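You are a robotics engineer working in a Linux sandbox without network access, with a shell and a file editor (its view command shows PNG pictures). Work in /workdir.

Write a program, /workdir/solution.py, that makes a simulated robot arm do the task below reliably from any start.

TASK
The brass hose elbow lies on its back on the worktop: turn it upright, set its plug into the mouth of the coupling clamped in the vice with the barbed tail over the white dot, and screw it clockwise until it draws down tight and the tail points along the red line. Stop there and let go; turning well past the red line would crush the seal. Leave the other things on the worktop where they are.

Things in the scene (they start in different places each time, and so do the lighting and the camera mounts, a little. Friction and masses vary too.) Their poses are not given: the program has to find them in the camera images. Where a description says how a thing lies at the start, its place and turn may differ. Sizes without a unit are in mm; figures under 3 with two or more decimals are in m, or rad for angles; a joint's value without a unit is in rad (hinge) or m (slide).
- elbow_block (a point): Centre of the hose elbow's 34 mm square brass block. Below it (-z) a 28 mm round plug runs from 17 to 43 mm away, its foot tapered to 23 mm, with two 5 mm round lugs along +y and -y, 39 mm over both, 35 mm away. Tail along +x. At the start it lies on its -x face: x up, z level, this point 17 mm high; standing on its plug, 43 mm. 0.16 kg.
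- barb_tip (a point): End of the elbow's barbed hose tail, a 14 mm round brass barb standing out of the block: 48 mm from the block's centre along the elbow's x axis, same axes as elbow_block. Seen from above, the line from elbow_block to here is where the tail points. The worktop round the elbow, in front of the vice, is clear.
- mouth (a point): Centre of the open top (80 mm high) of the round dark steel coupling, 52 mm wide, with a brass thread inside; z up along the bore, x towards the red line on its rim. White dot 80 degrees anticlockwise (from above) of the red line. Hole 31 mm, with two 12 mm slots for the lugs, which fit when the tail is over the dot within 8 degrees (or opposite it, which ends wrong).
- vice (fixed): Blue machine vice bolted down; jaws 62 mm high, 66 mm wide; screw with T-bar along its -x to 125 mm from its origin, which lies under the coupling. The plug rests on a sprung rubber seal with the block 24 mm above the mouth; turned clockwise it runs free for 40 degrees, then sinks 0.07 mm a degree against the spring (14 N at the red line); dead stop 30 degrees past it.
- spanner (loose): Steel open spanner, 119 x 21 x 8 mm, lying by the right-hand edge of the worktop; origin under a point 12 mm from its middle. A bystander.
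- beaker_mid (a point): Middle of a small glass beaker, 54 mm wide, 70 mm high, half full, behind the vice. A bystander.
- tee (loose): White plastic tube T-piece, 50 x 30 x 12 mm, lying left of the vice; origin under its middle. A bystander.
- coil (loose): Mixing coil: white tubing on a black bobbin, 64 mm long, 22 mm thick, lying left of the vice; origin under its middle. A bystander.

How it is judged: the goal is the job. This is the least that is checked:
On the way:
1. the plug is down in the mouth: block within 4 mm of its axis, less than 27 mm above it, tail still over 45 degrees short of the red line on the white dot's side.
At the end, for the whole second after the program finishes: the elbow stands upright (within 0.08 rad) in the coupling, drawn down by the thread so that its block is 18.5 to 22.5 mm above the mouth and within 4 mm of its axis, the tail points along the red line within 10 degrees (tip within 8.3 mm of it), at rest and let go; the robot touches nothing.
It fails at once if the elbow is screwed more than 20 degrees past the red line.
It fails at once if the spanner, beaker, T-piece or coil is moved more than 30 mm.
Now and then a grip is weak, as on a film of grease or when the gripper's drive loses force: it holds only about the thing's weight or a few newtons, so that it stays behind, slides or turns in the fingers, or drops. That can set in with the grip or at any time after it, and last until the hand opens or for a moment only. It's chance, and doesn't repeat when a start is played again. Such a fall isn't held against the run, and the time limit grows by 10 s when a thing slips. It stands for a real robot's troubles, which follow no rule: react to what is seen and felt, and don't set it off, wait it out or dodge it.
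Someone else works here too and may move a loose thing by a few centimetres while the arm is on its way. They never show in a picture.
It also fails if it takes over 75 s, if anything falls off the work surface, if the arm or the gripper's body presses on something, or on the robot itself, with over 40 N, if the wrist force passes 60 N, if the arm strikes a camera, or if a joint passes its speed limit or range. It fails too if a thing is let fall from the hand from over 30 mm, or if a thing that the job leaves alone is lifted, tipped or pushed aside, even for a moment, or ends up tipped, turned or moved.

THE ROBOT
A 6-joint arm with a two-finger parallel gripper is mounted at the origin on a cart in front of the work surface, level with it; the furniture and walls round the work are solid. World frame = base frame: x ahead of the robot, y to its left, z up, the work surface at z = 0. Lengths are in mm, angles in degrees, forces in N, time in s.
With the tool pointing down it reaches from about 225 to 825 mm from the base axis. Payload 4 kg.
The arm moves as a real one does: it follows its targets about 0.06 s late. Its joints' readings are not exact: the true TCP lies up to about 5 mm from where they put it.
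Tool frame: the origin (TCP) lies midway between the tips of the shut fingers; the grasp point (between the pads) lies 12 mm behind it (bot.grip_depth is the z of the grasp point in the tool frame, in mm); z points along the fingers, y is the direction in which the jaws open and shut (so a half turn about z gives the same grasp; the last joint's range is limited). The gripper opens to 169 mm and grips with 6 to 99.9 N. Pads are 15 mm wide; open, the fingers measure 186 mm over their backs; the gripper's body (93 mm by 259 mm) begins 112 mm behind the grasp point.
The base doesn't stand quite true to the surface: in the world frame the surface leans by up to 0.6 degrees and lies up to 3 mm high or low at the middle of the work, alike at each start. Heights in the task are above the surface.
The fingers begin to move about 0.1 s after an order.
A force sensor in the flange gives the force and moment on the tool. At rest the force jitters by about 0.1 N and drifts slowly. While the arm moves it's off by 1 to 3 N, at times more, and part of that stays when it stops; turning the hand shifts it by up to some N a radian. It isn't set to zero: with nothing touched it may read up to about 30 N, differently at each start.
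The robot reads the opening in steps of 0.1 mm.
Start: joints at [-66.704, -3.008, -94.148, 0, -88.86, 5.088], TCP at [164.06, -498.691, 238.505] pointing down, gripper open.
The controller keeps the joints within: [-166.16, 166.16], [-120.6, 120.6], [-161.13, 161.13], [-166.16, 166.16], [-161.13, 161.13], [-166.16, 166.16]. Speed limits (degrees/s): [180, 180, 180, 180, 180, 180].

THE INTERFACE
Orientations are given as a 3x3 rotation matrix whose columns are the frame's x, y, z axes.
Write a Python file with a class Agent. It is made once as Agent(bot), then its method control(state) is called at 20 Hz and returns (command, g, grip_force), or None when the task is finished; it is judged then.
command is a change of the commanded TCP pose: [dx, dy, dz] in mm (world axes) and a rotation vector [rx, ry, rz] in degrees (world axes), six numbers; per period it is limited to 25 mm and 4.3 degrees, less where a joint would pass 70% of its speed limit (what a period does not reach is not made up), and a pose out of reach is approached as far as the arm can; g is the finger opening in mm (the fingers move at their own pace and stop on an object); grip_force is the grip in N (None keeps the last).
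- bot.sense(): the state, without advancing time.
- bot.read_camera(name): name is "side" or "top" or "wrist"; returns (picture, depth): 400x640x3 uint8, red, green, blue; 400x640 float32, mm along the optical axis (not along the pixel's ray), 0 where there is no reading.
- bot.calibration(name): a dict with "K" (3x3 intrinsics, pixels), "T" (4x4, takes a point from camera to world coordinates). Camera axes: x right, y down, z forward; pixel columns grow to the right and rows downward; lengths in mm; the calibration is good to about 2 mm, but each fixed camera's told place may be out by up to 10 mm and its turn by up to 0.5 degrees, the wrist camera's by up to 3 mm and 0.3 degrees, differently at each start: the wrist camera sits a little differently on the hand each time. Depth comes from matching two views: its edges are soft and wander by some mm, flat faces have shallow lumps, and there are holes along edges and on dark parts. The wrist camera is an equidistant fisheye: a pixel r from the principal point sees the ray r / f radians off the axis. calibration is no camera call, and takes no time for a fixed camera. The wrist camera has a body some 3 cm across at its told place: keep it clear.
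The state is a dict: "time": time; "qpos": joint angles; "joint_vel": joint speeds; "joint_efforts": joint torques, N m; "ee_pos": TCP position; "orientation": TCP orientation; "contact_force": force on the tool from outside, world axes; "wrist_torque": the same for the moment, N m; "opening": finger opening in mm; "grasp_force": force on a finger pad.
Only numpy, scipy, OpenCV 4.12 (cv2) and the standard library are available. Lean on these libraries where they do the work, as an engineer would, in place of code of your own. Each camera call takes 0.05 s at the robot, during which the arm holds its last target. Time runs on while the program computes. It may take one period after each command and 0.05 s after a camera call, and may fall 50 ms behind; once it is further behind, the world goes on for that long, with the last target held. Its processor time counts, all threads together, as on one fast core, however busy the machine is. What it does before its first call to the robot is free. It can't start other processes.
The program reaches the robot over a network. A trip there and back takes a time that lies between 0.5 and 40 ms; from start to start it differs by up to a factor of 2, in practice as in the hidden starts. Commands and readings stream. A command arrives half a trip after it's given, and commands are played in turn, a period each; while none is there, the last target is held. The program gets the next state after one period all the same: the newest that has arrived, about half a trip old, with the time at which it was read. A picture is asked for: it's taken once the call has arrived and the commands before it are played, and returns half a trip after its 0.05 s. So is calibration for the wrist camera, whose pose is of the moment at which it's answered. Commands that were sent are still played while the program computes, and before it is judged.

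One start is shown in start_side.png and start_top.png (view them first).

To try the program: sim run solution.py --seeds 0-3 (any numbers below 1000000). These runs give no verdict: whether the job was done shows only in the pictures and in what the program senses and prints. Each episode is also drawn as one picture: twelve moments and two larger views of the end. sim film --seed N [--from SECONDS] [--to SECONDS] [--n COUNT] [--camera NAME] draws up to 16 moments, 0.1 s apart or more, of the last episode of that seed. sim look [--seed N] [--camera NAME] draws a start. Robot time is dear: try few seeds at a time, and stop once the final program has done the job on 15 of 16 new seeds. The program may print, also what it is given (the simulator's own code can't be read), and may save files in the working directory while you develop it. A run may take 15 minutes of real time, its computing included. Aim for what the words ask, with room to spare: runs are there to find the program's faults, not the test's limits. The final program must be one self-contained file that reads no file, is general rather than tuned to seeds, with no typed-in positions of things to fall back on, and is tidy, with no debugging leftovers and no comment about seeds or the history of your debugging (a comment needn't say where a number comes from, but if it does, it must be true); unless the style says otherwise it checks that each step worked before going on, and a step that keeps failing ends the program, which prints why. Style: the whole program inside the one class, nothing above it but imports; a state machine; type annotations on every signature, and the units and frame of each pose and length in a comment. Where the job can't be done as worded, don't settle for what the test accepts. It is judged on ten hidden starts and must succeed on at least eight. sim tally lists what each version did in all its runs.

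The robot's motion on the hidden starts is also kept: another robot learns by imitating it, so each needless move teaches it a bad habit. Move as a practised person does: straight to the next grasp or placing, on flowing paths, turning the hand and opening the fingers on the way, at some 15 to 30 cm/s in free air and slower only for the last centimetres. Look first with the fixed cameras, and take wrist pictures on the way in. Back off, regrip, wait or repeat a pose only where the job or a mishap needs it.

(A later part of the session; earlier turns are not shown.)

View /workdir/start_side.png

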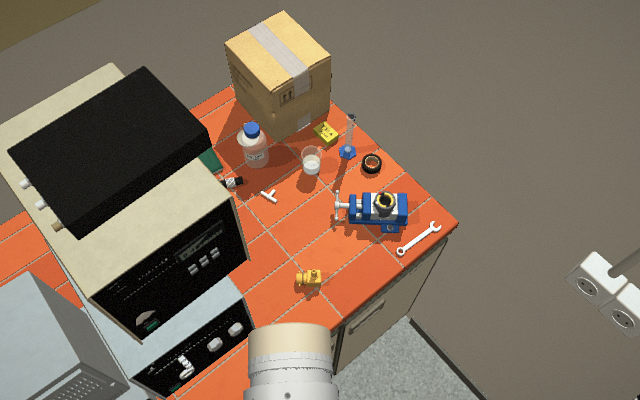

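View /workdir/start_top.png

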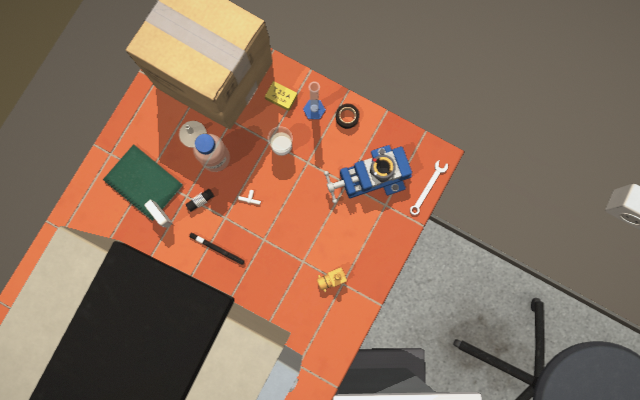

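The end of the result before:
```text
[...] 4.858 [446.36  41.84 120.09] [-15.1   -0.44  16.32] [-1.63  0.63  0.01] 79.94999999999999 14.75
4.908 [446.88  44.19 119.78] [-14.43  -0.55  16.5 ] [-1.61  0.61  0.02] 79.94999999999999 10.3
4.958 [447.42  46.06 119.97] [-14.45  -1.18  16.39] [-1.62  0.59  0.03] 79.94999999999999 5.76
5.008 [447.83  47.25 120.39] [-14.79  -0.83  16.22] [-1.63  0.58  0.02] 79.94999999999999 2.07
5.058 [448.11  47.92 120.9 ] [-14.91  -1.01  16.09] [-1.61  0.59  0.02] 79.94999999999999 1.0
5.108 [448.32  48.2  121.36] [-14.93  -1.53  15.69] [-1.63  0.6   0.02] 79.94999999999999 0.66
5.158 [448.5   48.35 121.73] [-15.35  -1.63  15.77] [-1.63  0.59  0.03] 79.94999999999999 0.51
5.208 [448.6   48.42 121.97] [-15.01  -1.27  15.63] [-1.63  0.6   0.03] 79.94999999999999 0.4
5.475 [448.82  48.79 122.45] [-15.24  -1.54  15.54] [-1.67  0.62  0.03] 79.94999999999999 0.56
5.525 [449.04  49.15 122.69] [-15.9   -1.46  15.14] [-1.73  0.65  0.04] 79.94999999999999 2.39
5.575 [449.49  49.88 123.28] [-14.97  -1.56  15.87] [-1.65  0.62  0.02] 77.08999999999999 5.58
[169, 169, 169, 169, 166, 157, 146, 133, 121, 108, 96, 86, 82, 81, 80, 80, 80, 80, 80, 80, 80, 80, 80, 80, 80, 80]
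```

```bash
cd /workdir; cat > solution.py <<'E'
from types import SimpleNamespace
from typing import Any, Callable, Generator, Optional

import cv2
import numpy as np
from scipy import ndimage
from scipy.optimize import least_squares
from scipy.spatial.transform import Rotation
from scipy.special import comb


class Agent:
    """Stands the hose elbow on its plug, takes it from above and screws it into the coupling.

    Units are mm, degrees, N and s. A "pose" is a 4x4 matrix; a "hand vector" is the TCP's
    [x, y, z, yaw, pitch, roll] in the world frame, with all angles zero for a tool pointing
    down and its x axis ahead. Poses are in the world frame unless a comment says otherwise.

    Each state is a generator that yields one motion command a period and returns the name
    of the next state:
        survey -> approach -> grip -> turn_over -> approach -> grip -> carry -> insert
               -> screw -> release -> retreat
    and a mishap leads through recover back to approach.
    """

    Steps = Generator[np.ndarray, None, Any]

    PERIOD = 0.05            # s
    SPEED = 270.0            # mm/s in free air
    TURN_RATE = 72.0         # degrees/s in free air
    RAMP = 0.4               # s from rest to full speed
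    GRIP_FORCE = 50.0        # N
    FINGER_ROOM = 28.0       # mm by which the open fingers exceed the elbow's width
    MAX_VISITS = 9           # entries into one state before the job is given up

    # Elbow, mm in its own frame.
    BLOCK = 34.0             # width of the block
    LENGTH = 60.0            # from the block's top to the plug's foot
    FOOT = 43.0              # the foot's distance below the block's centre
    # Resting on the worktop: (the elbow's axis that points up, height of the block's centre).
    RESTS = (((1, 0, 0), 17.0), ((0, 0, 1), 43.0), ((0, 1, 0), 18.0), ((0, -1, 0), 18.0),
             ((0, 0, -1), 17.0))

    # Coupling: mm and degrees in the mouth's frame (x along the red line, z up).
    MOUTH_HEIGHT = 80.0      # above the worktop
    RING_RADIUS = 21.0       # outer edge of the brass thread
    DOT = 80.0               # bearing of the white dot
    FREE_RUN = 40.0          # turn before the thread bites
    LEAD = 0.07              # mm of sinking a degree
    SEATED = 24.0            # block's height with the plug resting on the seal
    HOVER = 68.0             # block's height for the last look

    # Arm, mm: shoulder height and side offset, upper arm, forearm, wrist side offset, wrist to TCP.
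    LINKS = (234.23, 6.11, 406.9, 544.38, 52.65, 391.23)
    # Spheres that cover the hand, mm in the tool frame: x, y, z, radius, clearance wanted.
    HAND = np.array(
        [(0, y, z, 36, 35) for y in (-102, -51, 0, 51, 102) for z in (-160, -215)]
        + [(x, y, -128, 5, 30) for x in (-28, 28) for y in (-125, -60, 0, 60, 125)]
        + [(-42, 0, -142, 24, 25), (75, 25, -224, 24, 35), (0, 0, -275, 28, 35), (0, 0, -335, 28, 35)]
        + [(0, y, z, 8, 10) for y in (-36, 36) for z in (-35, -80)], float)
    # Obstacle grid, mm in the world frame.
    GRID_ORIGIN = np.array([-48.0, -696.0, 0.0])
    GRID_SHAPE = (88, 108, 64)
    CELL = 12.0

    def __init__(self, bot: Any) -> None:
        self.bot = bot
        self.state: dict = {}
        self.command = np.zeros(6)               # hand vector last commanded
        self.opening = 169.0                     # finger opening commanded, mm
        self.mount = np.eye(4)                   # wrist camera in the tool frame
        self.rays: dict[str, np.ndarray] = {}    # per camera: each pixel's ray at unit depth
        self.brass_hue = 15.0                    # OpenCV hue that parts brass from the tiles
        self.free_space = np.zeros(0)            # grid: mm to the nearest obstacle
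        self.free_table = np.zeros(0)            # grid: mm to the end of the bare worktop
        self.mouth = np.eye(4)
        self.elbow = np.eye(4)
        self.held = np.eye(4)                    # elbow in the tool frame
        self.plan = SimpleNamespace()
        self.around_elbow = False                # the open fingers straddle the elbow
        self.visits: dict[str, int] = {}
        self.machine = self._run()

    def control(self, state: dict) -> Optional[tuple[np.ndarray, float, float]]:
        self.state = state
        step = next(self.machine, None)
        return None if step is None else (step, self.opening, self.GRIP_FORCE)

    # ------------------------------------------------------------------ state machine

    def _run(self) -> Steps:
        states: dict[str, Callable[[], Agent.Steps]] = {
            "survey": self._survey, "approach": self._approach, "grip": self._grip,
            "turn_over": self._turn_over, "carry": self._carry, "insert": self._insert,
            "screw": self._screw, "release": self._release, "retreat": self._retreat,
            "recover": self._recover}
        name = "survey"
        while name != "end":
            self.visits[name] = self.visits.get(name, 0) + 1
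            if self.visits[name] > self.MAX_VISITS:
                name = self._report(f"giving up: the step '{name}' keeps failing", "end")
            else:
                name = yield from states[name]()

    def _report(self, message: str, next_state: str) -> str:
        print(f"{self.state['time']:.1f} s: {message}")
        return next_state

    def _survey(self) -> Steps:
        """Find the obstacles, the coupling and the elbow with the fixed cameras."""
        top, side = self._picture("top"), self._picture("side")
        self.mount = np.linalg.inv(self._tcp()) @ self.bot.calibration("wrist")["T"]
        self._sync()
        for view in (side, top):
            self._level(view)
        for view in (top, side):
            if self._find_mouth(view) and self._find_elbow(view, self.RESTS[:1]):
                self._map_obstacles(top, side)
                return "approach"
        yield from self._wait(4)
        return self._report("the coupling or the elbow is not to be seen", "survey")

    def _approach(self) -> Steps:
        """Plan the next grasp, bring the open hand up to the elbow and look at it closely."""
        if not self._plan_grasp():
            return self._report("giving up: no grasp is clear of the obstacles", "end")
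        self.opening = self.plan.width + self.FINGER_ROOM
        grasp = self._vector(self.elbow @ self.plan.grasp)
        turn = self._rotation(grasp).T @ self._rotation(self.command)
        if self.around_elbow and turn[1, 1] > 0.95:
            yield from self._move(grasp)
            return "grip"
        standoff = self._backed_off(grasp)
        via = []
        if self.around_elbow:
            yield from self._move(self._backed_off(self.command))
            via = [self.command + [0, 0, 40, 0, 0, 0], standoff + [0, 0, 40, 0, 0, 0]]
        self.around_elbow = False
        yield from self._move(*via, standoff)
        planned = self.elbow
        view = yield from self._look()
        if not self._track_elbow(view) and not self._find_elbow(view, self.RESTS):
            return self._report("the elbow is not where it was seen", "recover")
        shift, turned = self._difference(planned, self.elbow)
        if shift > 28 or turned > 15:
            if not self._plan_grasp():
                return self._report("giving up: no grasp is clear of the obstacles", "end")
            if shift > 60 or self._difference(self._matrix(grasp), self.elbow @ self.plan.grasp)[1] > 40:
                return self._report("the elbow has been moved", "approach")
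        self._track_mouth(view)
        grasp = self._vector(self.elbow @ self.plan.grasp)
        lined_up = (grasp + self._backed_off(grasp)) / 2
        unloaded = self._tool_force()
        if not (yield from self._move(lined_up, lined_up, grasp, pace=0.55, abort=lambda: (
                np.linalg.norm(self._force(unloaded)) > 14))):
            return self._report("the fingers met something on the way in", "recover")
        self.around_elbow = True
        return "grip"

    def _grip(self) -> Steps:
        """Check that the elbow lies between the fingers, and close them on it."""
        view = yield from self._look()
        if not self._track_elbow(view):
            return self._report("the elbow is not between the fingers", "recover")
        self._track_mouth(view)
        grasp = self.elbow @ self.plan.grasp
        shift, turned = self._difference(self._tcp(), grasp)
        if shift > 14 or turned > 15:
            return self._report("the elbow has shifted", "recover")
        if shift > 3 or turned > 4:
            yield from self._move(self._vector(grasp), pace=0.4)
        self.opening = self.plan.width - 12
        for _ in range(16):
            before = self.state["opening"]
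            yield from self._wait(1)
            if self.state["grasp_force"] > 0.5 * self.GRIP_FORCE and before - self.state["opening"] < 0.3:
                break
        if self._grip_lost():
            return self._report("the fingers did not close on the elbow", "recover")
        self.held = np.linalg.inv(self._matrix(self.command)) @ self.elbow
        if self.plan.rest is not None:
            return "turn_over"
        return "screw" if self._plugged_in() else "carry"

    def _turn_over(self) -> Steps:
        """Lift the elbow, turn it a quarter turn, set it down on the worktop and open the hand."""
        rest = self.plan.rest
        above = self._hand_for(rest) + [0, 0, 9, 0, 0, 0]
        lifted, turned = self.command.copy(), above.copy()
        lifted[2] = turned[2] = max(self.command[2], above[2]) + 24
        if not (yield from self._move(lifted, turned, above, abort=self._grip_lost)):
            return self._report("the elbow slipped out of the hand", "recover")
        view = yield from self._look()
        if not self._track_held(view):
            return self._report("the elbow is not in the hand", "recover")
        goal = self._hand_for(rest)
        if self._difference(self._matrix(goal), self._tcp())[1] > 6:
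            if not self._is_clear(goal):
                return (yield from self._put_back())
            yield from self._move(goal + [0, 0, 9, 0, 0, 0], pace=0.6)
        yield from self._set_down(goal)
        return "approach"

    def _carry(self) -> Steps:
        """Bring the plug over the mouth, tail over the dot, and look at both together."""
        hover = self._hand_for(self._in_mouth(self.DOT, self.HOVER))
        lifted = self.command.copy()
        lifted[2] = hover[2] + 15
        if np.linalg.norm(self.command[:2] - hover[:2]) < 25:
            path = [hover]
        else:
            path = [lifted, lifted, hover + [0, 0, 15, 0, 0, 0], hover]
        if not (yield from self._move(*path, abort=self._grip_lost)):
            return self._report("the elbow slipped out of the hand", "recover")
        view = yield from self._look(settle=3)
        if not self._track_held(view):
            return self._report("the elbow is not in the hand", "recover")
        self._track_mouth(view)
        sweep = np.array([self._hand_for(self._in_mouth(turn, self.SEATED)) for turn in (self.DOT, 40, 0)])
        if not self._is_clear(sweep):
            return (yield from self._put_back())
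        return "insert"

    def _insert(self) -> Steps:
        """Lower the plug into the mouth, giving way sideways, until it rests on the seal."""
        dither = (0, 4, -4)[(self.visits["insert"] - 1) % 3]
        entry = self._hand_for(self._in_mouth(self.DOT + dither, self.FOOT + 4))
        yield from self._move(entry + [0, 0, 10, 0, 0, 0], entry, pace=0.5)
        seat = entry[2] - (self.FOOT + 4 - self.SEATED)      # TCP height when seated, mm
        unloaded = self._tool_force()
        pressed = 0
        while self.command[2] > seat - 3 and pressed < 12:
            if self._grip_lost():
                return self._report("the elbow slipped out of the hand", "recover")
            force = self._force(unloaded)
            left = self.command[2] - seat
            if left < 2.5 and force[2] > 3:
                break
            pressed += force[2] > 6
            step = self._give_way(force, (-50, 9))
            step[2] -= np.clip(0.15 * left, 0.3, 1.2) * np.clip(1 - (force[2] - 2) / 6, 0, 1)
            yield self._step(self.command + step)
        view = yield from self._look(settle=1, sync=False)
        if not self._track_held(view):
            return self._report("the elbow is not in the hand", "recover")
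        if not self._plugged_in():
            return self._report("the plug did not go into the mouth", "carry")
        return "screw"

    def _screw(self) -> Steps:
        """Turn the elbow about its plug to the red line, following the thread down."""
        start = self._bearing(self.elbow)
        ticks = max(int(1.5 * abs(start) / 55 / self.PERIOD), 8)
        progress = np.linspace(0, 1, ticks + 1)
        bearings = start * (1 - progress ** 2 * (3 - 2 * progress))
        heights = self.LEAD * np.minimum(bearings, self.DOT - self.FREE_RUN)
        # The pads centre the block between them, whatever the camera makes of it.
        block = self.held[:3, 3] * [1, 0, 1]                 # mm, tool frame
        unloaded = self._tool_force()
        no_torque = self.state["wrist_torque"][2]
        for turn, sink in zip(np.diff(bearings), np.diff(heights)):
            if self._grip_lost():
                return self._report("the grip gave way while screwing", "release")
            if abs(self.state["wrist_torque"][2] - no_torque) > 1.5:
                return self._report("the thread jams", "release")
            goal = self.command + [0, 0, sink, turn, 0, 0]
            goal[:3] += (self._rotation(self.command) - self._rotation(goal)) @ block
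            yield self._step(goal + self._give_way(self._force(unloaded), (-6, 8)))
        yield from self._wait(2)
        return "release"

    def _release(self) -> Steps:
        """Let go and check that the elbow stays drawn down with its tail on the red line."""
        self.elbow = self._tcp() @ self.held
        yield from self._open()
        view = yield from self._look(settle=0)
        if not self._track_elbow(view):
            return self._report("the elbow is not in the coupling", "recover")
        if not self._plugged_in() or abs(self._bearing(self.elbow)) > 5:
            return self._report("the elbow is not yet screwed home", "approach")
        return "retreat"

    def _retreat(self) -> Steps:
        yield from self._move(self._backed_off(self.command))
        yield from self._wait(2)
        return self._report("the elbow is screwed in with its tail on the red line", "end")

    def _recover(self) -> Steps:
        """Open the hand, rise to where the wrist camera has a wide view and find the elbow again."""
        view = yield from self._look(settle=2)
        if self.opening < self.plan.width and self.state["opening"] > 5 + self.opening:
            if self._track_held(view, check_grip=False) and self._height_of(self.elbow) > 12:
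                return (yield from self._put_back())
        yield from self._open()
        self.around_elbow = False
        clear = self._backed_off(self.command)
        lookout = np.array([*clear[:2], max(clear[2], 170), clear[3], 0, 0])
        yield from self._move(clear, lookout if self._is_clear(lookout) else clear)
        for camera in ("wrist", "top", "side"):
            view = yield from self._look(camera=camera)
            if camera != "wrist":
                self._level(view)
            if self._find_elbow(view, self.RESTS):
                return "approach"
        yield from self._move(self.command + np.append(self._away_from_work(), [0, 0, 0]))
        return self._report("the elbow is not to be seen", "recover")

    def _away_from_work(self) -> np.ndarray:
        """A step (mm, world) round the base towards where the arm came from, to clear the view."""
        position = self.command[:3]
        return Rotation.from_euler("z", -18, degrees=True).apply(position) * [0.95, 0.95, 1] - position

    def _put_back(self) -> Steps:
        """Set an elbow that sits badly in the hand down on the worktop for a fresh grasp."""
        self._report("the elbow has turned in the fingers", "")
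        options = [self._resting_poses(up, height) for up, height in self.RESTS[:2]]
        rests = np.concatenate(options)
        goals = self._vector(rests @ np.linalg.inv(self.held))
        cost = self._pose_cost(goals) + self._spot_cost(rests) + self._duration(goals - self.command)
        if not np.isfinite(cost.min()):
            return self._report("giving up: there is nowhere to set the elbow down", "end")
        goal = goals[cost.argmin()]
        level = goal.copy()
        level[2] = max(self.command[2], goal[2] + 30)
        if not (yield from self._move(level, level, goal + [0, 0, 9, 0, 0, 0], abort=self._hand_empty)):
            return self._report("the elbow slipped out of the hand", "recover")
        yield from self._set_down(goal)
        return "approach"

    # ------------------------------------------------------------------ motion

    def _step(self, goal: np.ndarray) -> np.ndarray:
        """The command that takes the commanded TCP to a nearby hand vector."""
        turn = Rotation.from_matrix(self._rotation(goal) @ self._rotation(self.command).T)
        step = np.append(goal[:3] - self.command[:3], turn.as_rotvec(degrees=True))
        self.command = goal
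        return step

    def _wait(self, ticks: int) -> Steps:
        for _ in range(ticks):
            yield np.zeros(6)

    def _move(self, *points: np.ndarray, pace: float = 1.0,
              abort: Optional[Callable[[], bool]] = None) -> Steps:
        """Follow the Bezier curve with these control hand vectors; False if it was aborted."""
        degree = len(points)
        u, k = np.linspace(0, 1, 100)[:, None], np.arange(degree + 1)
        path = (comb(degree, k) * u ** k * (1 - u) ** (degree - k)) @ np.array([self.command, *points])
        along = np.append(0, np.cumsum(self._duration(np.diff(path, axis=0)) / pace + 1e-9))
        ramp = min(self.RAMP, np.sqrt(along[-1] * self.RAMP))
        ticks = max(int(np.ceil((max(along[-1] * self.RAMP / ramp, ramp) + ramp) / self.PERIOD)), 3)
        times = (np.arange(ticks) + 0.5) * self.PERIOD
        speed = np.sin(np.pi / 2 * np.minimum(np.minimum(times, times[::-1]) / ramp, 1)) ** 2
        for at in np.cumsum(speed) / speed.sum() * along[-1]:
            if abort is not None and abort():
                return False
            yield self._step(np.array([np.interp(at, along, column) for column in path.T]))
        return True

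    def _duration(self, change: np.ndarray) -> np.ndarray:
        """Seconds that changes of the hand vector take at full speed."""
        return np.maximum(np.linalg.norm(change[..., :3], axis=-1) / self.SPEED,
                          np.linalg.norm(change[..., 3:], axis=-1) / self.TURN_RATE)

    def _backed_off(self, hand: np.ndarray) -> np.ndarray:
        """The hand vector drawn back along the fingers and raised, clear of the elbow."""
        return hand + np.append(-45 * self._rotation(hand)[:, 2] + [0, 0, 30], [0, 0, 0])

    def _give_way(self, force: np.ndarray, band: tuple[float, float]) -> np.ndarray:
        """Change of the hand vector that eases side forces, and vertical ones outside a band (N)."""
        excess = force - np.clip(force, [-3, -3, band[0]], [3, 3, band[1]])
        return np.append(np.clip(0.02 * excess, -0.5, 0.5), [0, 0, 0])

    def _set_down(self, goal: np.ndarray) -> Steps:
        """Lower the held elbow until the worktop is felt, about at this hand vector, and let go."""
        unloaded = self._tool_force()
        while self.command[2] > goal[2] - 7 and self._force(unloaded)[2] < 3:
            step = (goal - self.command) * 0.3
            step[2] = -np.clip(0.3 * (self.command[2] - goal[2] - 2), 0.4, 2)
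            yield self._step(self.command + step)
        self.elbow = self._tcp() @ self.held
        yield from self._open()

    def _open(self) -> Steps:
        self.opening = self.plan.width + self.FINGER_ROOM
        for _ in range(15):
            yield from self._wait(1)
            if self.state["opening"] > self.plan.width + 8:
                break
        self.around_elbow = True

    # ------------------------------------------------------------------ touch

    def _tool_force(self) -> np.ndarray:
        """The force reading, N in the tool frame."""
        return self.state["orientation"].T @ self.state["contact_force"]

    def _force(self, unloaded: np.ndarray) -> np.ndarray:
        """The force (N, world) that has come on since the tool-frame reading `unloaded`."""
        return self.state["orientation"] @ (self._tool_force() - unloaded)

    def _hand_empty(self) -> bool:
        return self.state["opening"] < self.plan.width - 7

    def _grip_lost(self) -> bool:
        return abs(self.state["opening"] - self.plan.width) > 2.5

    # ------------------------------------------------------------------ geometry

    @staticmethod
    def _pose(rotation: np.ndarray, position: Any) -> np.ndarray:
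        shape = np.broadcast_shapes(np.shape(rotation)[:-2], np.shape(position)[:-1])
        pose = np.tile(np.eye(4), (*shape, 1, 1))
        pose[..., :3, :3], pose[..., :3, 3] = rotation, position
        return pose

    @staticmethod
    def _about(axis: str, angles: Any) -> np.ndarray:
        return Rotation.from_euler(axis, np.asarray(angles, float)[..., None], degrees=True).as_matrix()

    @staticmethod
    def _wrap(angle: Any) -> Any:
        return (angle + 180) % 360 - 180

    @staticmethod
    def _rotation(hand: np.ndarray) -> np.ndarray:
        return Rotation.from_euler("ZYX", hand[..., 3:], degrees=True).as_matrix() * [1, -1, -1]

    def _matrix(self, hand: np.ndarray) -> np.ndarray:
        return self._pose(self._rotation(hand), hand[..., :3])

    def _vector(self, pose: np.ndarray) -> np.ndarray:
        """Hand vectors of TCP poses, their yaw within half a turn of the arm's own bearing."""
        r, position = pose[..., :3, :3], pose[..., :3, 3]
        bearing = np.degrees(np.arctan2(position[..., 1], position[..., 0]))
        yaw = bearing + self._wrap(np.degrees(np.arctan2(r[..., 1, 0], r[..., 0, 0])) - bearing)
        pitch = -np.degrees(np.arcsin(np.clip(r[..., 2, 0], -1, 1)))
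        roll = np.degrees(np.arctan2(-r[..., 2, 1], -r[..., 2, 2]))
        return np.concatenate([position, np.stack([yaw, pitch, roll], -1)], -1)

    @staticmethod
    def _difference(a: np.ndarray, b: np.ndarray) -> tuple[float, float]:
        """Distance (mm) and angle (degrees) between two poses."""
        turn = Rotation.from_matrix(a[:3, :3].T @ b[:3, :3]).magnitude()
        return float(np.linalg.norm(a[:3, 3] - b[:3, 3])), float(np.degrees(turn))

    def _tcp(self) -> np.ndarray:
        return self._pose(self.state["orientation"], self.state["ee_pos"])

    def _sync(self) -> None:
        """Take the pose of the resting arm as the commanded one."""
        self.command = self._vector(self._tcp())

    def _hand_for(self, elbow: np.ndarray) -> np.ndarray:
        """The hand vector that puts the held elbow into this pose."""
        return self._vector(elbow @ np.linalg.inv(self.held))

    def _in_mouth(self, bearing: float, height: float) -> np.ndarray:
        """The upright elbow's pose on the mouth's axis, its tail at a bearing from the red line."""
        return self.mouth @ self._pose(self._about("z", bearing), [0, 0, height])

    def _bearing(self, elbow: np.ndarray) -> float:
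        """Degrees by which the tail is short of the red line."""
        tail = self.mouth[:3, :3].T @ elbow[:3, 0]
        return float(np.degrees(np.arctan2(tail[1], tail[0])))

    def _plugged_in(self) -> bool:
        """Whether the elbow stands in the mouth, down on the seal or further."""
        offset = self.elbow[:3, 3] - self.mouth[:3, 3]
        return bool(np.linalg.norm(offset[:2]) < 12 and offset[2] < self.SEATED + 5
                    and self.elbow[2, 2] > 0.97)

    def _height_of(self, elbow: np.ndarray) -> float:
        """About how far (mm) the elbow's lowest point is above the worktop."""
        return float(elbow[2, 3] - max(self.BLOCK / 2, self.FOOT * elbow[2, 2]))

    # ------------------------------------------------------------------ planning

    def _arm(self, hands: np.ndarray) -> SimpleNamespace:
        """For N hand vectors: spheres that cover the arm (world, mm), and whether it can reach."""
        height, side, upper, fore, offset, tool = self.LINKS
        r, position = self._rotation(hands), hands[:, :3]
        up = np.array([0.0, 0.0, 1.0])
        pitch_axis = np.zeros_like(position)
        for _ in range(5):
            wrist = position - tool * r[:, :, 2] + offset * pitch_axis
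            reach = np.maximum(np.hypot(wrist[:, 0], wrist[:, 1]), 2 * side)
            swing = np.arctan2(wrist[:, 1], wrist[:, 0]) - np.arcsin(side / reach)
            ahead = np.stack([np.cos(swing), np.sin(swing), 0 * swing], 1)
            left = np.cross(up, ahead)
            span = np.hypot(reach, wrist[:, 2] - height)
            lean = np.arctan2(reach, wrist[:, 2] - height) - np.arccos(
                np.clip((upper ** 2 + span ** 2 - fore ** 2) / (2 * upper * span), -1, 1))
            upper_arm = np.sin(lean)[:, None] * ahead + np.cos(lean)[:, None] * up
            joint = height * up + side * left + upper * upper_arm
            forearm = (wrist - joint) / fore
            pitch_axis = np.cross(forearm, r[:, :, 2])
            pitch_axis /= np.linalg.norm(pitch_axis, axis=1, keepdims=True) + 1e-9
        bend = np.degrees(np.arccos(np.clip(np.sum(forearm * r[:, :, 2], 1), -1, 1)))
        last = np.degrees(np.arccos(np.clip(-np.sum(pitch_axis * r[:, :, 1], 1), -1, 1)))
        hand = position[:, None] + self.HAND[:, :3] @ r.transpose(0, 2, 1)
        along = np.clip(np.sum((wrist[:, None] - hand) * forearm[:, None], 2), 0, fore)
        gap = np.linalg.norm(hand - wrist[:, None] + along[..., None] * forearm[:, None], axis=2)
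        folded = (gap - self.HAND[:, 3])[:, self.HAND[:, 2] > -250].min(1) < 50
        links = ([(wrist + y * pitch_axis, 42) for y in (-50, 0, 40)]
                 + [(wrist - s * forearm, 35) for s in range(60, 520, 50)]
                 + [(joint + y * left, 52) for y in (0, 50, 105)]
                 + [(joint + 68 * left - s * upper_arm, 40) for s in (80, 160, 240)])
        return SimpleNamespace(
            centres=np.concatenate([hand, np.stack([centre for centre, _ in links], 1)], 1),
            radii=np.append(self.HAND[:, 3], [radius for _, radius in links]),
            wanted=np.append(self.HAND[:, 4], [45] * len(links)),
            reachable=((span > 260) & (span < 920) & (bend > 22) & (bend < 135) & (last < 162)
                       & (np.sum(pitch_axis * left, 1) > -0.5) & (r[:, 2, 2] < -0.45) & ~folded))

    def _pose_cost(self, hands: np.ndarray) -> np.ndarray:
        """Cost of N hand vectors: infinite if out of reach or in collision, zero if well clear."""
        arm = self._arm(hands)
        centres = arm.centres[arm.reachable]
        cells = np.moveaxis((centres - self.GRID_ORIGIN) / self.CELL, 2, 0)
        room = ndimage.map_coordinates(self.free_space, cells, order=1, mode="nearest")
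        room = np.minimum(room, centres[..., 2]) - arm.radii
        shortfall = np.clip(1 - room / arm.wanted, 0, None).max(1)
        cost = np.full(len(hands), np.inf)
        cost[arm.reachable] = np.where(shortfall < 1, 8 * shortfall ** 2, np.inf)
        return cost

    def _is_clear(self, hands: np.ndarray) -> bool:
        return bool(np.isfinite(self._pose_cost(np.atleast_2d(hands))).all())

    def _spot_cost(self, rests: np.ndarray) -> np.ndarray:
        """Cost of setting the elbow down in N poses: it needs bare worktop all round."""
        cells = (rests[:, :2, 3] - self.GRID_ORIGIN[:2]).T / self.CELL
        room = ndimage.map_coordinates(self.free_table, cells, order=1)
        return np.where(room > 40, 6 * np.clip(1 - room / 85, 0, None) ** 2, np.inf)

    def _resting_poses(self, up: tuple, height: float) -> np.ndarray:
        """Poses of the elbow with this axis up, at all turns, on bare worktop near where it is."""
        cells = np.argwhere(self.free_table[::3, ::3] > 45) * 3
        spots = cells * self.CELL + self.GRID_ORIGIN[:2]
        spots = spots[np.argsort(np.linalg.norm(spots - self.elbow[:2, 3], axis=1))[:11]]
        spots = np.vstack([self.elbow[:2, 3], spots])
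        table = self.mouth[2, 3] - self.MOUTH_HEIGHT
        positions = np.column_stack([spots, np.full(len(spots), table + height)])
        return self._pose(self._turns(up, 15)[:, None], positions).reshape(-1, 4, 4)

    def _turns(self, up: tuple, step: int) -> np.ndarray:
        """Orientations of the elbow with this axis up, `step` degrees apart."""
        tipped = Rotation.align_vectors([[0, 0, 1]], [up])[0].as_matrix()
        return self._about("z", np.arange(0, 360, step)) @ tipped

    def _grasps(self, across_block: bool) -> np.ndarray:
        """TCP poses in the elbow's frame: across the block's y faces, or from its top to its foot."""
        angles = np.arange(0, 360, 5)
        if across_block:
            # From the foot's side the pads would come down on the lugs.
            frames = self._about("y", angles[abs(angles - 180) > 30]) * [1, -1, -1]
            centre = np.array([2.0, 0.0, 0.0])
        else:
            frames = self._about("z", angles) @ self._about("x", 90)
            centre = np.array([0.0, 0.0, (self.BLOCK - self.LENGTH) / 2])
        frames = np.concatenate([frames, frames * [-1, -1, 1]])
        return self._pose(frames, centre + 6 * frames[:, :, 2])

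    def _plan_grasp(self) -> bool:
        """Choose a grasp that serves for screwing or, failing that, for a quarter turn towards it."""
        across_block = abs(self.elbow[2, 1]) < 0.7
        grasps = self._grasps(across_block)
        hands = self._vector(self.elbow @ grasps)
        cost = self._pose_cost(hands) + self._duration(hands - self.command)
        # The wrist camera sees most from the tail's side.
        cost += 1.5 * (grasps[:, 0, 0] < 0)
        keep = np.isfinite(cost)
        grasps, hands, cost = grasps[keep], hands[keep], cost[keep]
        plans = []
        if across_block:
            tilt = np.degrees(np.arccos(-grasps[:, 2, 2]))
            total = np.where(tilt < 26, cost + 0.04 * tilt, np.inf)
            first = self._bearing(self.elbow) if self._plugged_in() else self.DOT
            for bearing in np.linspace(first, 0, 4) if len(grasps) else ():
                total += self._pose_cost(self._vector(self._in_mouth(bearing, self.SEATED) @ grasps)) / 2
            plans += [(total[i], grasps[i], None) for i in np.flatnonzero(np.isfinite(total))]
        for up, height in self.RESTS[1::-1] if across_block else self.RESTS[:1]:
            if plans or self.elbow[2, :3] @ up > 0.9:
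                break
            rests = self._resting_poses(up, height)
            rests = rests[np.isfinite(self._spot_cost(rests))]
            onward = self._spot_cost(rests)
            if up[2]:
                onward += self._onward_cost(rests)
            for i in np.flatnonzero(grasps[:, :3, 2] @ up < -0.45):
                goals = self._vector(rests @ grasps[i])
                total = cost[i] + onward + self._pose_cost(goals) + self._duration(goals - hands[i])
                total += 0.02 * np.abs(goals[:, 4]) + 0.003 * np.linalg.norm(goals[:, :2] - hands[i, :2], axis=1)
                if len(total) and np.isfinite(total.min()):
                    plans.append((total.min(), grasps[i], rests[total.argmin()]))
        if plans:
            _, grasp, rest = min(plans, key=lambda plan: plan[0])
            self.plan = SimpleNamespace(grasp=grasp, rest=rest,
                                        width=self.BLOCK if across_block else self.LENGTH)
        return bool(plans)

    def _onward_cost(self, rests: np.ndarray) -> np.ndarray:
        """Cost of taking the elbow from above in N standing poses and carrying it to the mouth."""
        from_above = np.diag([1.0, -1.0, -1.0, 1.0])
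        hands = self._vector(rests @ from_above)
        hover = self._vector(self._in_mouth(self.DOT, self.HOVER) @ from_above)
        return self._pose_cost(hands) + self._duration(hands - hover)

    # ------------------------------------------------------------------ cameras

    def _look(self, settle: int = 1, sync: bool = True, camera: str = "wrist") -> Steps:
        yield from self._wait(settle)
        view = self._picture(camera)
        if sync:
            self._sync()
        return view

    def _picture(self, camera: str) -> SimpleNamespace:
        """A picture with its depth (mm), its pixels' rays (camera frame) and the camera's pose."""
        image, depth = self.bot.read_camera(camera)
        self.state = self.bot.sense()
        fisheye = camera == "wrist"
        if camera not in self.rays:
            calibration = self.bot.calibration(camera)
            rows, columns = np.indices(depth.shape, np.float32)
            k = calibration["K"].astype(np.float32)
            x, y = (columns - k[0, 2]) / k[0, 0], (rows - k[1, 2]) / k[1, 1]
            radius = np.hypot(x, y) + 1e-9
            stretch = np.tan(radius) / radius if fisheye else 1
            self.rays[camera] = (np.dstack([x * stretch, y * stretch, np.ones_like(x)]), k)
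        rays, k = self.rays[camera]
        pose = self._tcp() @ self.mount if fisheye else np.array(self.bot.calibration(camera)["T"])
        return SimpleNamespace(image=image, depth=depth, rays=rays, k=k, pose=pose, fisheye=fisheye,
                               hsv=cv2.cvtColor(image, cv2.COLOR_RGB2HSV))

    @staticmethod
    def _points(view: SimpleNamespace, pixels: Any) -> np.ndarray:
        """World points (mm) of those of the pixels that have a depth."""
        depth = view.depth[pixels]
        return (view.rays[pixels] * depth[..., None])[depth > 0] @ view.pose[:3, :3].T + view.pose[:3, 3]

    @staticmethod
    def _project(view: SimpleNamespace, points: np.ndarray) -> np.ndarray:
        """Pixels (column, row) at which world points are seen."""
        local = (points - view.pose[:3, 3]) @ view.pose[:3, :3]
        radius = np.linalg.norm(local[..., :2], axis=-1, keepdims=True) + 1e-9
        scale = np.arctan2(radius, local[..., 2:]) / radius if view.fisheye else 1 / local[..., 2:]
        return (local[..., :2] * scale * view.k[0, 0] + view.k[:2, 2]).astype(np.float32)

    def _tiles(self, hsv: np.ndarray) -> np.ndarray:
        return (hsv[..., 0] > 3) & (hsv[..., 0] < self.brass_hue) & (hsv[..., 1] > 115)

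    def _brass(self, hsv: np.ndarray) -> np.ndarray:
        return ((hsv[..., 0] >= self.brass_hue) & (hsv[..., 0] < 40) & (hsv[..., 1] > 88)
                & (hsv[..., 2] > 35))

    def _level(self, view: SimpleNamespace) -> None:
        """Correct a fixed camera's height so that the worktop lies at zero, and learn its hue."""
        tiles = self._tiles(view.hsv)
        points = self._points(view, tiles)
        view.pose[2, 3] -= np.median(points[np.abs(points[:, 2]) < 40, 2])
        self.brass_hue = min(float(np.mean(view.hsv[tiles][:, 0])) + 4.5, 16.0)

    def _map_obstacles(self, top: SimpleNamespace, side: SimpleNamespace) -> None:
        """Build the grids of free space and bare worktop; all below a seen point counts as solid."""
        arm = self._arm(self.command[None])
        heights = np.zeros(self.GRID_SHAPE[:2])
        edges = [self.GRID_ORIGIN[i] + self.CELL * (np.arange(self.GRID_SHAPE[i] + 1) - 0.5) for i in (0, 1)]
        kernel = np.ones((3, 3), np.uint8)
        every_other = np.s_[::2, ::2]
        for view, lowest in ((top, 12), (side, 110)):
            smooth = cv2.morphologyEx(view.depth, cv2.MORPH_GRADIENT, kernel) < 30
            smooth[1::2] = smooth[:, 1::2] = False
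            points = self._points(view, smooth)
            points = points[points[:, 2] > lowest]
            points = points[np.linalg.norm(points[:, :2] - self.elbow[:2, 3], axis=1) > 52]
            for centre, radius in zip(arm.centres[0], arm.radii):
                if centre[2] > 350:
                    points = points[np.sum((points - centre) ** 2, axis=1) > (radius + 55) ** 2]
            cells = np.round((points[:, :2] - self.GRID_ORIGIN[:2]) / self.CELL).astype(int)
            inside = np.all((cells >= 0) & (cells < heights.shape), axis=1)
            np.maximum.at(heights, tuple(cells[inside].T), points[inside, 2])
        levels = self.CELL * np.arange(self.GRID_SHAPE[2])
        solid = (levels <= heights[..., None] + self.CELL / 2) & (heights[..., None] > 0)
        self.free_space = ndimage.distance_transform_edt(~solid) * self.CELL
        tiles = self._points(top, self._tiles(top.hsv))
        tiles = tiles[np.abs(tiles[:, 2]) < 15]
        count = np.histogram2d(tiles[:, 0], tiles[:, 1], edges)[0]
        bare = count > 0.3 * np.median(count[count > 0])
        centres = np.moveaxis(np.indices(bare.shape), 0, 2) * self.CELL + self.GRID_ORIGIN[:2]
        bare |= np.linalg.norm(centres - self.elbow[:2, 3], axis=2) < 45
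        self.free_table = ndimage.distance_transform_edt(ndimage.binary_closing(bare)) * self.CELL

    # ------------------------------------------------------------------ seeing the coupling

    def _find_mouth(self, view: SimpleNamespace) -> bool:
        """Find the coupling in a fixed camera's picture as the brass ring on the blue vice."""
        blue = cv2.inRange(view.hsv, (98, 80, 40), (130, 255, 255))
        blue = cv2.morphologyEx(blue, cv2.MORPH_CLOSE, np.ones((9, 9), np.uint8))
        outlines = cv2.findContours(blue, cv2.RETR_EXTERNAL, cv2.CHAIN_APPROX_SIMPLE)[0]
        if not outlines:
            return False
        vice = cv2.fillConvexPoly(np.zeros_like(blue), cv2.convexHull(max(outlines, key=cv2.contourArea)), 1)
        ring = (cv2.dilate(vice, np.ones((9, 9), np.uint8)) > 0) & self._brass(view.hsv)
        heights = view.rays @ view.pose[2, :3] * view.depth + view.pose[2, 3]
        rays = view.rays[ring & (heights > 45)] @ view.pose[:3, :3].T
        if len(rays) < 30:
            return False
        points = view.pose[:3, 3] + rays * ((self.MOUTH_HEIGHT - view.pose[2, 3]) / rays[:, 2:])
        self.mouth = self._pose(np.eye(3), np.percentile(points, [4, 96], axis=0).mean(0))
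        return self._track_mouth(view, first=True)

    def _rim(self, view: SimpleNamespace, centre: np.ndarray, radii: np.ndarray) -> SimpleNamespace:
        """The picture on circles (mm) round a point of the rim's plane, a row every 2 degrees."""
        angles = np.radians(np.arange(0, 360, 2))
        spokes = np.stack([np.cos(angles), np.sin(angles), 0 * angles], 1)
        points = centre + spokes[:, None] * radii[:, None]
        pixels = self._project(view, points)
        colour = cv2.remap(view.image, pixels, None, cv2.INTER_LINEAR)
        depth = cv2.remap(view.depth, pixels, None, cv2.INTER_NEAREST)
        expected = (points - view.pose[:3, 3]) @ view.pose[:3, 2]
        rise = (1 - depth / expected) * (view.pose[2, 3] - centre[2])
        return SimpleNamespace(spokes=spokes, colour=colour.astype(float),
                               brass=self._brass(cv2.cvtColor(colour, cv2.COLOR_RGB2HSV)),
                               rise=np.where(depth > 0, rise, np.nan))

    def _track_mouth(self, view: SimpleNamespace, first: bool = False) -> bool:
        """Refine the mouth's place from the brass ring's outer edge, its turn from the marks."""
        if not first and np.linalg.norm(self.elbow[:3, 3] - self.mouth[:3, 3]) < self.HOVER - 12:
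            return False
        centre = self.mouth[:3, 3].copy()
        for reach in (18.0, 7.0, 3.0):
            radii = self.RING_RADIUS + np.arange(-reach, reach, 0.25)
            rim = self._rim(view, centre, radii)
            hidden = ndimage.binary_dilation(rim.rise > 14, np.ones((3, 9)))
            brass = rim.brass & ~hidden
            outer = len(radii) - 1 - np.argmax(brass[:, ::-1], axis=1)
            seen = brass.any(1) & (outer < len(radii) - 3)
            seen &= ~hidden[np.arange(len(outer)), np.minimum(outer + 2, len(radii) - 1)]
            if seen.sum() < 25:
                return False
            edge = centre[:2] + rim.spokes[seen, :2] * (radii[outer[seen], None] + 0.125)
            fit = least_squares(lambda c: np.linalg.norm(edge - c, axis=1) - self.RING_RADIUS,
                                centre[:2], loss="cauchy", f_scale=reach / 8)
            centre[:2] = fit.x
            rise = self._rim(view, centre, np.arange(18.0, 23.0)).rise
            rise = rise[np.abs(rise) < 10]
            if view.fisheye and len(rise) > 100:
                ray = centre - view.pose[:3, 3]
                centre += ray * np.median(rise) / ray[2]
        on_edge = np.sum(np.abs(fit.fun) < (0.7 if view.fisheye else 1.5))
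        if on_edge < 25:
            return False
        self.mouth[:3, 3] = centre
        bearing = self._red_line(view, centre) if on_edge > 80 else None
        if bearing is not None:
            self.mouth[:3, :3] = self._about("z", bearing)
        return bearing is not None or not first

    def _red_line(self, view: SimpleNamespace, centre: np.ndarray) -> Optional[float]:
        """World bearing of the red line, from the line itself and from the ring's two slots."""
        angles = np.arange(0, 360, 2.0)
        colour = self._rim(view, centre, np.arange(22.0, 24.6, 0.5)).colour.mean(1)
        redness = (colour[:, 0] - colour[:, 1:].max(1)) / (colour[:, 0] + 10)
        if redness.max() < 0.3:
            return None
        peak = angles[redness.argmax()]
        apart = self._wrap(angles - peak)
        weight = np.clip(redness - redness.max() / 2, 0, None) * (np.abs(apart) < 20)
        red = peak + np.average(apart, weights=weight)
        # The slots lie square to the dot.
        apart = self._wrap(2 * (angles - red - self.DOT - 90)) / 2
        gaps = (1 - self._rim(view, centre, np.arange(18.5, 20.1, 0.5)).brass.mean(1)) * (np.abs(apart) < 30)
        error = np.average(apart, weights=gaps + 1e-9)
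        return float(red + error / 2 if abs(error) < 6 else red)

    # ------------------------------------------------------------------ seeing the elbow

    @staticmethod
    def _elbow_distance(points: np.ndarray) -> np.ndarray:
        """Signed distance (mm) from points in the elbow's frame to its surface."""
        x, y, z = points[..., 0], points[..., 1], points[..., 2]

        def corner(a: np.ndarray, b: np.ndarray) -> np.ndarray:
            return np.sqrt(np.maximum(a, 0) ** 2 + np.maximum(b, 0) ** 2) + np.minimum(np.maximum(a, b), 0)

        block = corner(corner(np.abs(x) - 15, np.abs(y) - 15), np.abs(z) - 15) - 2
        taper = np.clip(-z - 38, 0, 5) / 2
        plug = corner(np.sqrt(x * x + y * y) - 14 + taper, np.abs(z + 25) - 18)
        lugs = np.sqrt(x * x + (z + 35) ** 2 + np.maximum(np.abs(y) - 17, 0) ** 2) - 2.5
        tail = corner(np.sqrt(y * y + z * z) - 6.7, np.abs(x - 28) - 20)
        return np.minimum(np.minimum(block, plug), np.minimum(lugs, tail))

    def _fit_elbow(self, view: SimpleNamespace, blob: np.ndarray, poses: np.ndarray,
                   samples: int, rounds: int) -> tuple[np.ndarray, np.ndarray]:
        """Fit N poses to a blob's outline and depth; returns them and the share that each explains.

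        A ray through the outline grazes the elbow, and a depth point lies on it. A fixed camera
        is too coarse for height and tilt, so there the elbow is kept resting as it is given.
        """
        def spread(items: np.ndarray) -> np.ndarray:
            return items[np.linspace(0, len(items) - 1, samples).astype(int)]

        mask = blob.astype(np.uint8)
        outline = spread(np.vstack(cv2.findContours(mask, cv2.RETR_EXTERNAL, cv2.CHAIN_APPROX_NONE)[0]))
        rays = view.rays[outline[:, 0, 1], outline[:, 0, 0]] @ view.pose[:3, :3].T
        rays /= np.linalg.norm(rays, axis=1, keepdims=True)
        surface = spread(self._points(view, cv2.erode(mask, np.ones((5, 5), np.uint8)) > 0))
        eye = view.pose[:3, 3]
        pixel = np.linalg.norm(surface.mean(0) - eye) / view.k[0, 0]          # mm
        noise = np.repeat([0.3 + 0.6 * pixel, 1.5 if view.fisheye else 8.0], samples)
        damping = np.diag([0.3, 0.3, 0.3, 200, 200, 200] if view.fisheye else [0.1, 0.1, 1e6, 1e9, 1e9, 50])
        poses = poses.copy()
        for slack in np.maximum(np.geomspace(8, 0.7, rounds), 1):
            r, position = poses[:, :3, :3], poses[:, None, :3, 3]
            start, heading = (eye - position) @ r, rays @ r
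            along = -np.sum(start * heading, axis=2, keepdims=True)
            for offsets in (np.arange(-44, 45, 5.5), np.arange(-4, 4.1, 1.0)):
                probes = start[:, None] + (along + offsets)[..., None] * heading[:, :, None]
                along = along + offsets[self._elbow_distance(probes.astype(np.float32)).argmin(2), None]
            local = np.concatenate([start + along * heading, (surface - position) @ r], axis=1)
            distance = self._elbow_distance(local[:, :, None] + 0.2 * np.vstack([np.eye(3), -np.eye(3)]))
            normal = (distance[..., :3] - distance[..., 3:]) / 0.4 @ r.transpose(0, 2, 1)
            normal[:, :samples] -= np.sum(normal[:, :samples] * rays, axis=2, keepdims=True) * rays
            error = distance.mean(2)
            error[:, :samples] += 0.3 * pixel
            jacobian = np.concatenate([normal, np.cross(local @ r.transpose(0, 2, 1), normal)], axis=2)
            weight = 1 / (noise * slack) ** 2 / (1 + (error / (1.5 * noise * slack)) ** 2) ** 2
            weighted = (jacobian * weight[..., None]).transpose(0, 2, 1)
            step = np.linalg.solve(weighted @ jacobian + damping / slack ** 2, weighted @ error[..., None])[..., 0]
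            poses[:, :3, 3] += step[:, :3]
            poses[:, :3, :3] = Rotation.from_rotvec(step[:, 3:]).as_matrix() @ r
        return poses, np.mean(1 / (1 + (error / (2 * noise)) ** 4), axis=1)

    def _blobs(self, view: SimpleNamespace) -> list[tuple[np.ndarray, np.ndarray]]:
        """Brass patches of about the elbow's size: each one's mask and middle (world, mm)."""
        brass = self._brass(view.hsv).astype(np.uint8)
        brass = cv2.morphologyEx(brass, cv2.MORPH_CLOSE, np.ones((3, 3), np.uint8))
        brass = cv2.morphologyEx(brass, cv2.MORPH_OPEN, np.ones((3, 3), np.uint8))
        _, labels, stats, _ = cv2.connectedComponentsWithStats(brass)
        blobs = []
        for label in 1 + np.flatnonzero(stats[1:, cv2.CC_STAT_AREA] > 120):
            blob = labels == label
            points = self._points(view, cv2.erode(blob.astype(np.uint8), np.ones((5, 5), np.uint8)) > 0)
            if len(points) > 30:
                middle = np.median(points, axis=0)
                pixel = np.linalg.norm(middle - view.pose[:3, 3]) / view.k[0, 0]      # mm
                if 700 < stats[label, cv2.CC_STAT_AREA] * pixel ** 2 < 4500 and middle[2] > 0:
                    blobs.append((blob, middle))
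        return blobs

    def _find_elbow(self, view: SimpleNamespace, rests: tuple) -> bool:
        """Search a picture for the elbow, resting in any of these ways at any turn."""
        best_share, best_pose = 0.72, None
        for blob, middle in self._blobs(view):
            if middle[2] > self.MOUTH_HEIGHT + 80:
                continue
            sight = (middle - view.pose[:3, 3]) / np.linalg.norm(middle - view.pose[:3, 3])
            guesses = []
            for up, height in rests:
                turns = self._turns(up, 45)
                inside = middle + sight * (12 if view.fisheye else (height + 5 - middle[2]) / sight[2])
                positions = inside - turns @ [3, 0, -9]
                if not view.fisheye:
                    positions[:, 2] = height
                guesses.append(self._pose(turns, positions))
            poses, shares = self._fit_elbow(view, blob, np.concatenate(guesses), 36, 8)
            poses, shares = self._fit_elbow(view, blob, poses[np.argsort(-shares)[:3]], 100, 8)
            if shares.max() > best_share:
                best_share, best_pose = shares.max(), poses[shares.argmax()]
        if best_pose is not None:
            self._accept(best_pose)
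        return best_pose is not None

    def _track_elbow(self, view: SimpleNamespace, guesses: Optional[np.ndarray] = None) -> bool:
        """Refine the elbow's pose in a wrist picture, from the last pose or from N guesses."""
        loose = guesses is None
        guesses = self.elbow[None] if loose else guesses
        blobs = [(np.linalg.norm(middle - guesses[0, :3, 3]), blob) for blob, middle in self._blobs(view)]
        distance, blob = min(blobs, key=lambda item: item[0], default=(np.inf, None))
        if distance > 55:
            return False
        poses, shares = self._fit_elbow(view, blob, guesses, 130, 12)
        if shares.max() < 0.62:
            return False
        self.elbow = poses[shares.argmax()]
        if loose:
            self._accept(self.elbow)
        return True

    def _accept(self, elbow: np.ndarray) -> None:
        """Take this as the loose elbow's pose, levelled if it rests flat on its back or its plug."""
        self.elbow = elbow.copy()
        axis = 0 if elbow[2, 0] > elbow[2, 2] else 2
        if elbow[2, axis] > np.cos(np.radians(4)):
            level = Rotation.align_vectors([[0, 0, 1]], [elbow[:3, axis]])[0].as_matrix()
            self.elbow[:3, :3] = level @ elbow[:3, :3]

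    def _track_held(self, view: SimpleNamespace, check_grip: bool = True) -> bool:
        """See how the elbow sits in the fingers, in which it may have slid or turned."""
        tcp = self._tcp()
        for swings in ([0], [-90, -60, -30, 30, 60, 90]):
            turned = self._about("y", swings) @ self.held[:3, :3]
            if self._track_elbow(view, tcp @ self._pose(turned, self.held[:3, 3])):
                break
        else:
            return False
        held = np.linalg.inv(tcp) @ self.elbow
        if np.linalg.norm(held[:3, 3]) > 35 or (check_grip and self._grip_lost()):
            return False
        # The pads hold the gripped faces square to the tool's y axis.
        axis = held[:3, np.abs(held[1, :3]).argmax()]
        square = Rotation.align_vectors([[0, np.sign(axis[1]), 0]], [axis])[0].as_matrix()
        self.held = self._pose(square @ held[:3, :3], held[:3, 3])
        self.elbow = tcp @ self.held
        return True
E
cat > dev.py <<'E'
# builds dbg.py = solution + logging subclass
src=open('solution.py').read()
open('dbg.py','w').write(src+'''
import pickle,os,time
Base=Agent
class Agent(Base):
    def __init__(s,bot):
        super().__init__(bot);s.log=[];s.pics=[];s.cur='';s.tag=None;s.events=[]
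        np.set_printoptions(precision=1,suppress=True,linewidth=200)
        for n in 'survey approach grip turn_over carry insert screw release retreat recover'.split():
            def w(f=getattr(s,'_'+n),n=n):
                s.cur=n;print(f"[{s.state['time']:.2f} {n}]",end=' ');s.dump();return f()
            setattr(s,'_'+n,w)
    def dump(s): pass
    def save(s):
        pickle.dump((s.log,s.pics),open(f'data/{s.tag}.pkl','wb'))
    def _picture(s,c):
        v=super()._picture(c)
        if s.tag is None: s.tag='r%d_%d'%(abs(v.pose[0,3])*10,abs(v.pose[1,3])*10);print('tag',s.tag)
        s.pics.append(dict(cam=c,image=v.image,depth=v.depth,k=v.k,pose=v.pose.copy(),st=s.state,cur=s.cur,elbow=s.elbow.copy(),mouth=s.mouth.copy(),held=s.held.copy(),hue=s.brass_hue))
        pickle.dump(s.pics[-1],open(f'data/{s.tag}_{len(s.pics):02d}.pic','wb'))
        return v
    def _fit_elbow(s,v,b,p,n,r):
        P,sh=super()._fit_elbow(v,b,p,n,r)
        if n>50:
            E=P[sh.argmax()];H=np.linalg.inv(s._tcp())@E
            print('\\n  fit %.2f'%sh.max(),E[:3,3],'up',E[2,:3]*57.3,'hand',H[:3,3],'y',H[1,:3]*57.3,'pitch %.1f'%np.degrees(np.arctan2(H[0,2],-H[2,2])),'brg %.1f'%s._bearing(E),'dm',E[:3,3]-s.mouth[:3,3],end=' ')
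        return P,sh
    def _track_mouth(s,v,first=False):
        r=super()._track_mouth(v,first)
        print('\\n  mouth',r,s.mouth[:3,3],'%.1f'%np.degrees(np.arctan2(s.mouth[1,0],s.mouth[0,0])),end=' ');return r
    def _plan_grasp(s):
        t=time.process_time();r=super()._plan_grasp()
        if r:
            g=s._vector(s.elbow@s.plan.grasp);print('\\n  plan %.2fs'%(time.process_time()-t),g,s._pose_cost(g[None]),end=' ')
            G=[s.plan.rest] if s.plan.rest is not None else [s._in_mouth(b,24) for b in(80,40,0)]
            h=s._vector(np.array(G)@s.plan.grasp);print(h[0],s._pose_cost(h),end=' ')
        return r
    def control(s,st):
        r=super().control(st)
        s.log.append((s.cur,st,s.command.copy()))
        with open(f'data/{s.tag}.log','ab' if len(s.log)>1 else 'wb') as f: pickle.dump(s.log[-1],f)
        return r
''')
E
python3 dev.py; sim run dbg.py --seeds 0
```

```text
seed 0: stopped at 7.39 s: the program stopped with an error, or used up its computing time (7.39 s, 0.33 s of it while the program computed)
  peaks (forces smoothed over 0.04 s; joint_speed as a share of its limit): {'wrist_N': 18.41, 'joint_speed': 0.71}
  printed:
    Traceback (most recent call last):
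      File "/workdir/dbg.py", line 955, in control
        r=super().control(st)
      File "/workdir/dbg.py", line 86, in control
        step = next(self.machine, None)
      File "/workdir/dbg.py", line 103, in _run
        name = yield from states[name]()
               ^^^^^^^^^^^^^^^^^^^^^^^^^
      File "/workdir/dbg.py", line 125, in _approach
        if not self._plan_grasp():
               ~~~~~~~~~~~~~~~~^^
      File "/workdir/dbg.py", line 952, in _plan_grasp
        h=s._vector(np.array(G)@s.plan.grasp);print(h[0],s._pose_cost(h),end=' ')
                                                         ~~~~~~~~~~~~^^^
      File "/workdir/dbg.py", line 518, in _pose_cost
        arm = self._arm(hands)
      File "/workdir/dbg.py", line 482, in _arm
        r, position = self._rotation(hands), hands[:, :3]
                      ~~~~~~~~~~~~~~^^^^^^^
      File "/workdir/dbg.py", line 427, in _rotation
        return Rotation.from_euler("ZYX", hand[..., 3:], degrees=True).as_matrix() * [1, -1, -1]
               ~~~~~~~~~~~~~~~~~~~^^^^^^^^^^^^^^^^^^^^^^^^^^^^^^^^^^^^
      File "scipy/spatial/transform/_rotation.pyx", line 1428, in scipy.spatial.transform._rotation.Rotation.from_euler
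      File "scipy/spatial/transform/_rotation.pyx", line 541, in scipy.spatial.transform._rotation._format_angles
    ValueError: Expected `angles` to be at most 2-dimensional with width equal to number of axes specified, got (3, 1, 3) for shape
    [0.00 survey] tag r3881_2192
    
      mouth True [635.9 130.6  80. ] 93.0 
      fit 0.80 [825.3 274.5  17. ] up [57.3 -0.  -0. ] hand [-526.5 -867.7  223.6] y [ -0.2 -38.5 -42.4] pitch -90.4 brg -120.7 dm [189.4 143.9 -63. ] 
      fit 0.99 [473.3 130.3  17. ] up [57.3 -0.  -0. ] hand [-499.5 -488.3  222.3] y [-0.2 36.5 44.1] pitch 89.6 brg 86.6 dm [-162.6   -0.4  -63. ] [0.12 approach] 
      plan 0.04s [476.1 134.7  16.   57.8 -60.   -0. ] [0.] [491.3 131.3  37.8  45.   30.   -0. ] [0.] 
      fit 0.97 [468.2 131.2  19.5] up [57.3  0.1 -0.4] hand [-26.1  -2.   53.6] y [  0.2 -57.3   1.4] pitch -30.5 brg 164.3 dm [-167.7    0.6  -60.5] 
      mouth True [629.8 132.9  82.3] 90.6 [4.40 grip] 
      fit 0.97 [468.1 130.6  18.6] up [57.3  0.4 -0.4] hand [-5.1 -1.7 -4.4] y [  0.4 -57.3   0.2] pitch -30.2 brg -170.1 dm [-161.7   -2.3  -63.7] 
      mouth True [629.9 132.1  81.3] 91.7 [5.12 turn_over] 
      fit 0.97 [487.8 134.4  46.6] up [ 4.3  4.2 57. ] hand [-1.4  1.1 -3.1] y [  0.8 -57.2   3.1] pitch -30.8 brg -47.4 dm [-142.1    2.2  -34.7] [7.38 approach] 
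      plan 0.00s [491.3 133.6  40.7  45.   -1.1   0.3] [0.] 
seed 0 drawn, picture: /workdir/pics/film_7_0.png
1 run
```

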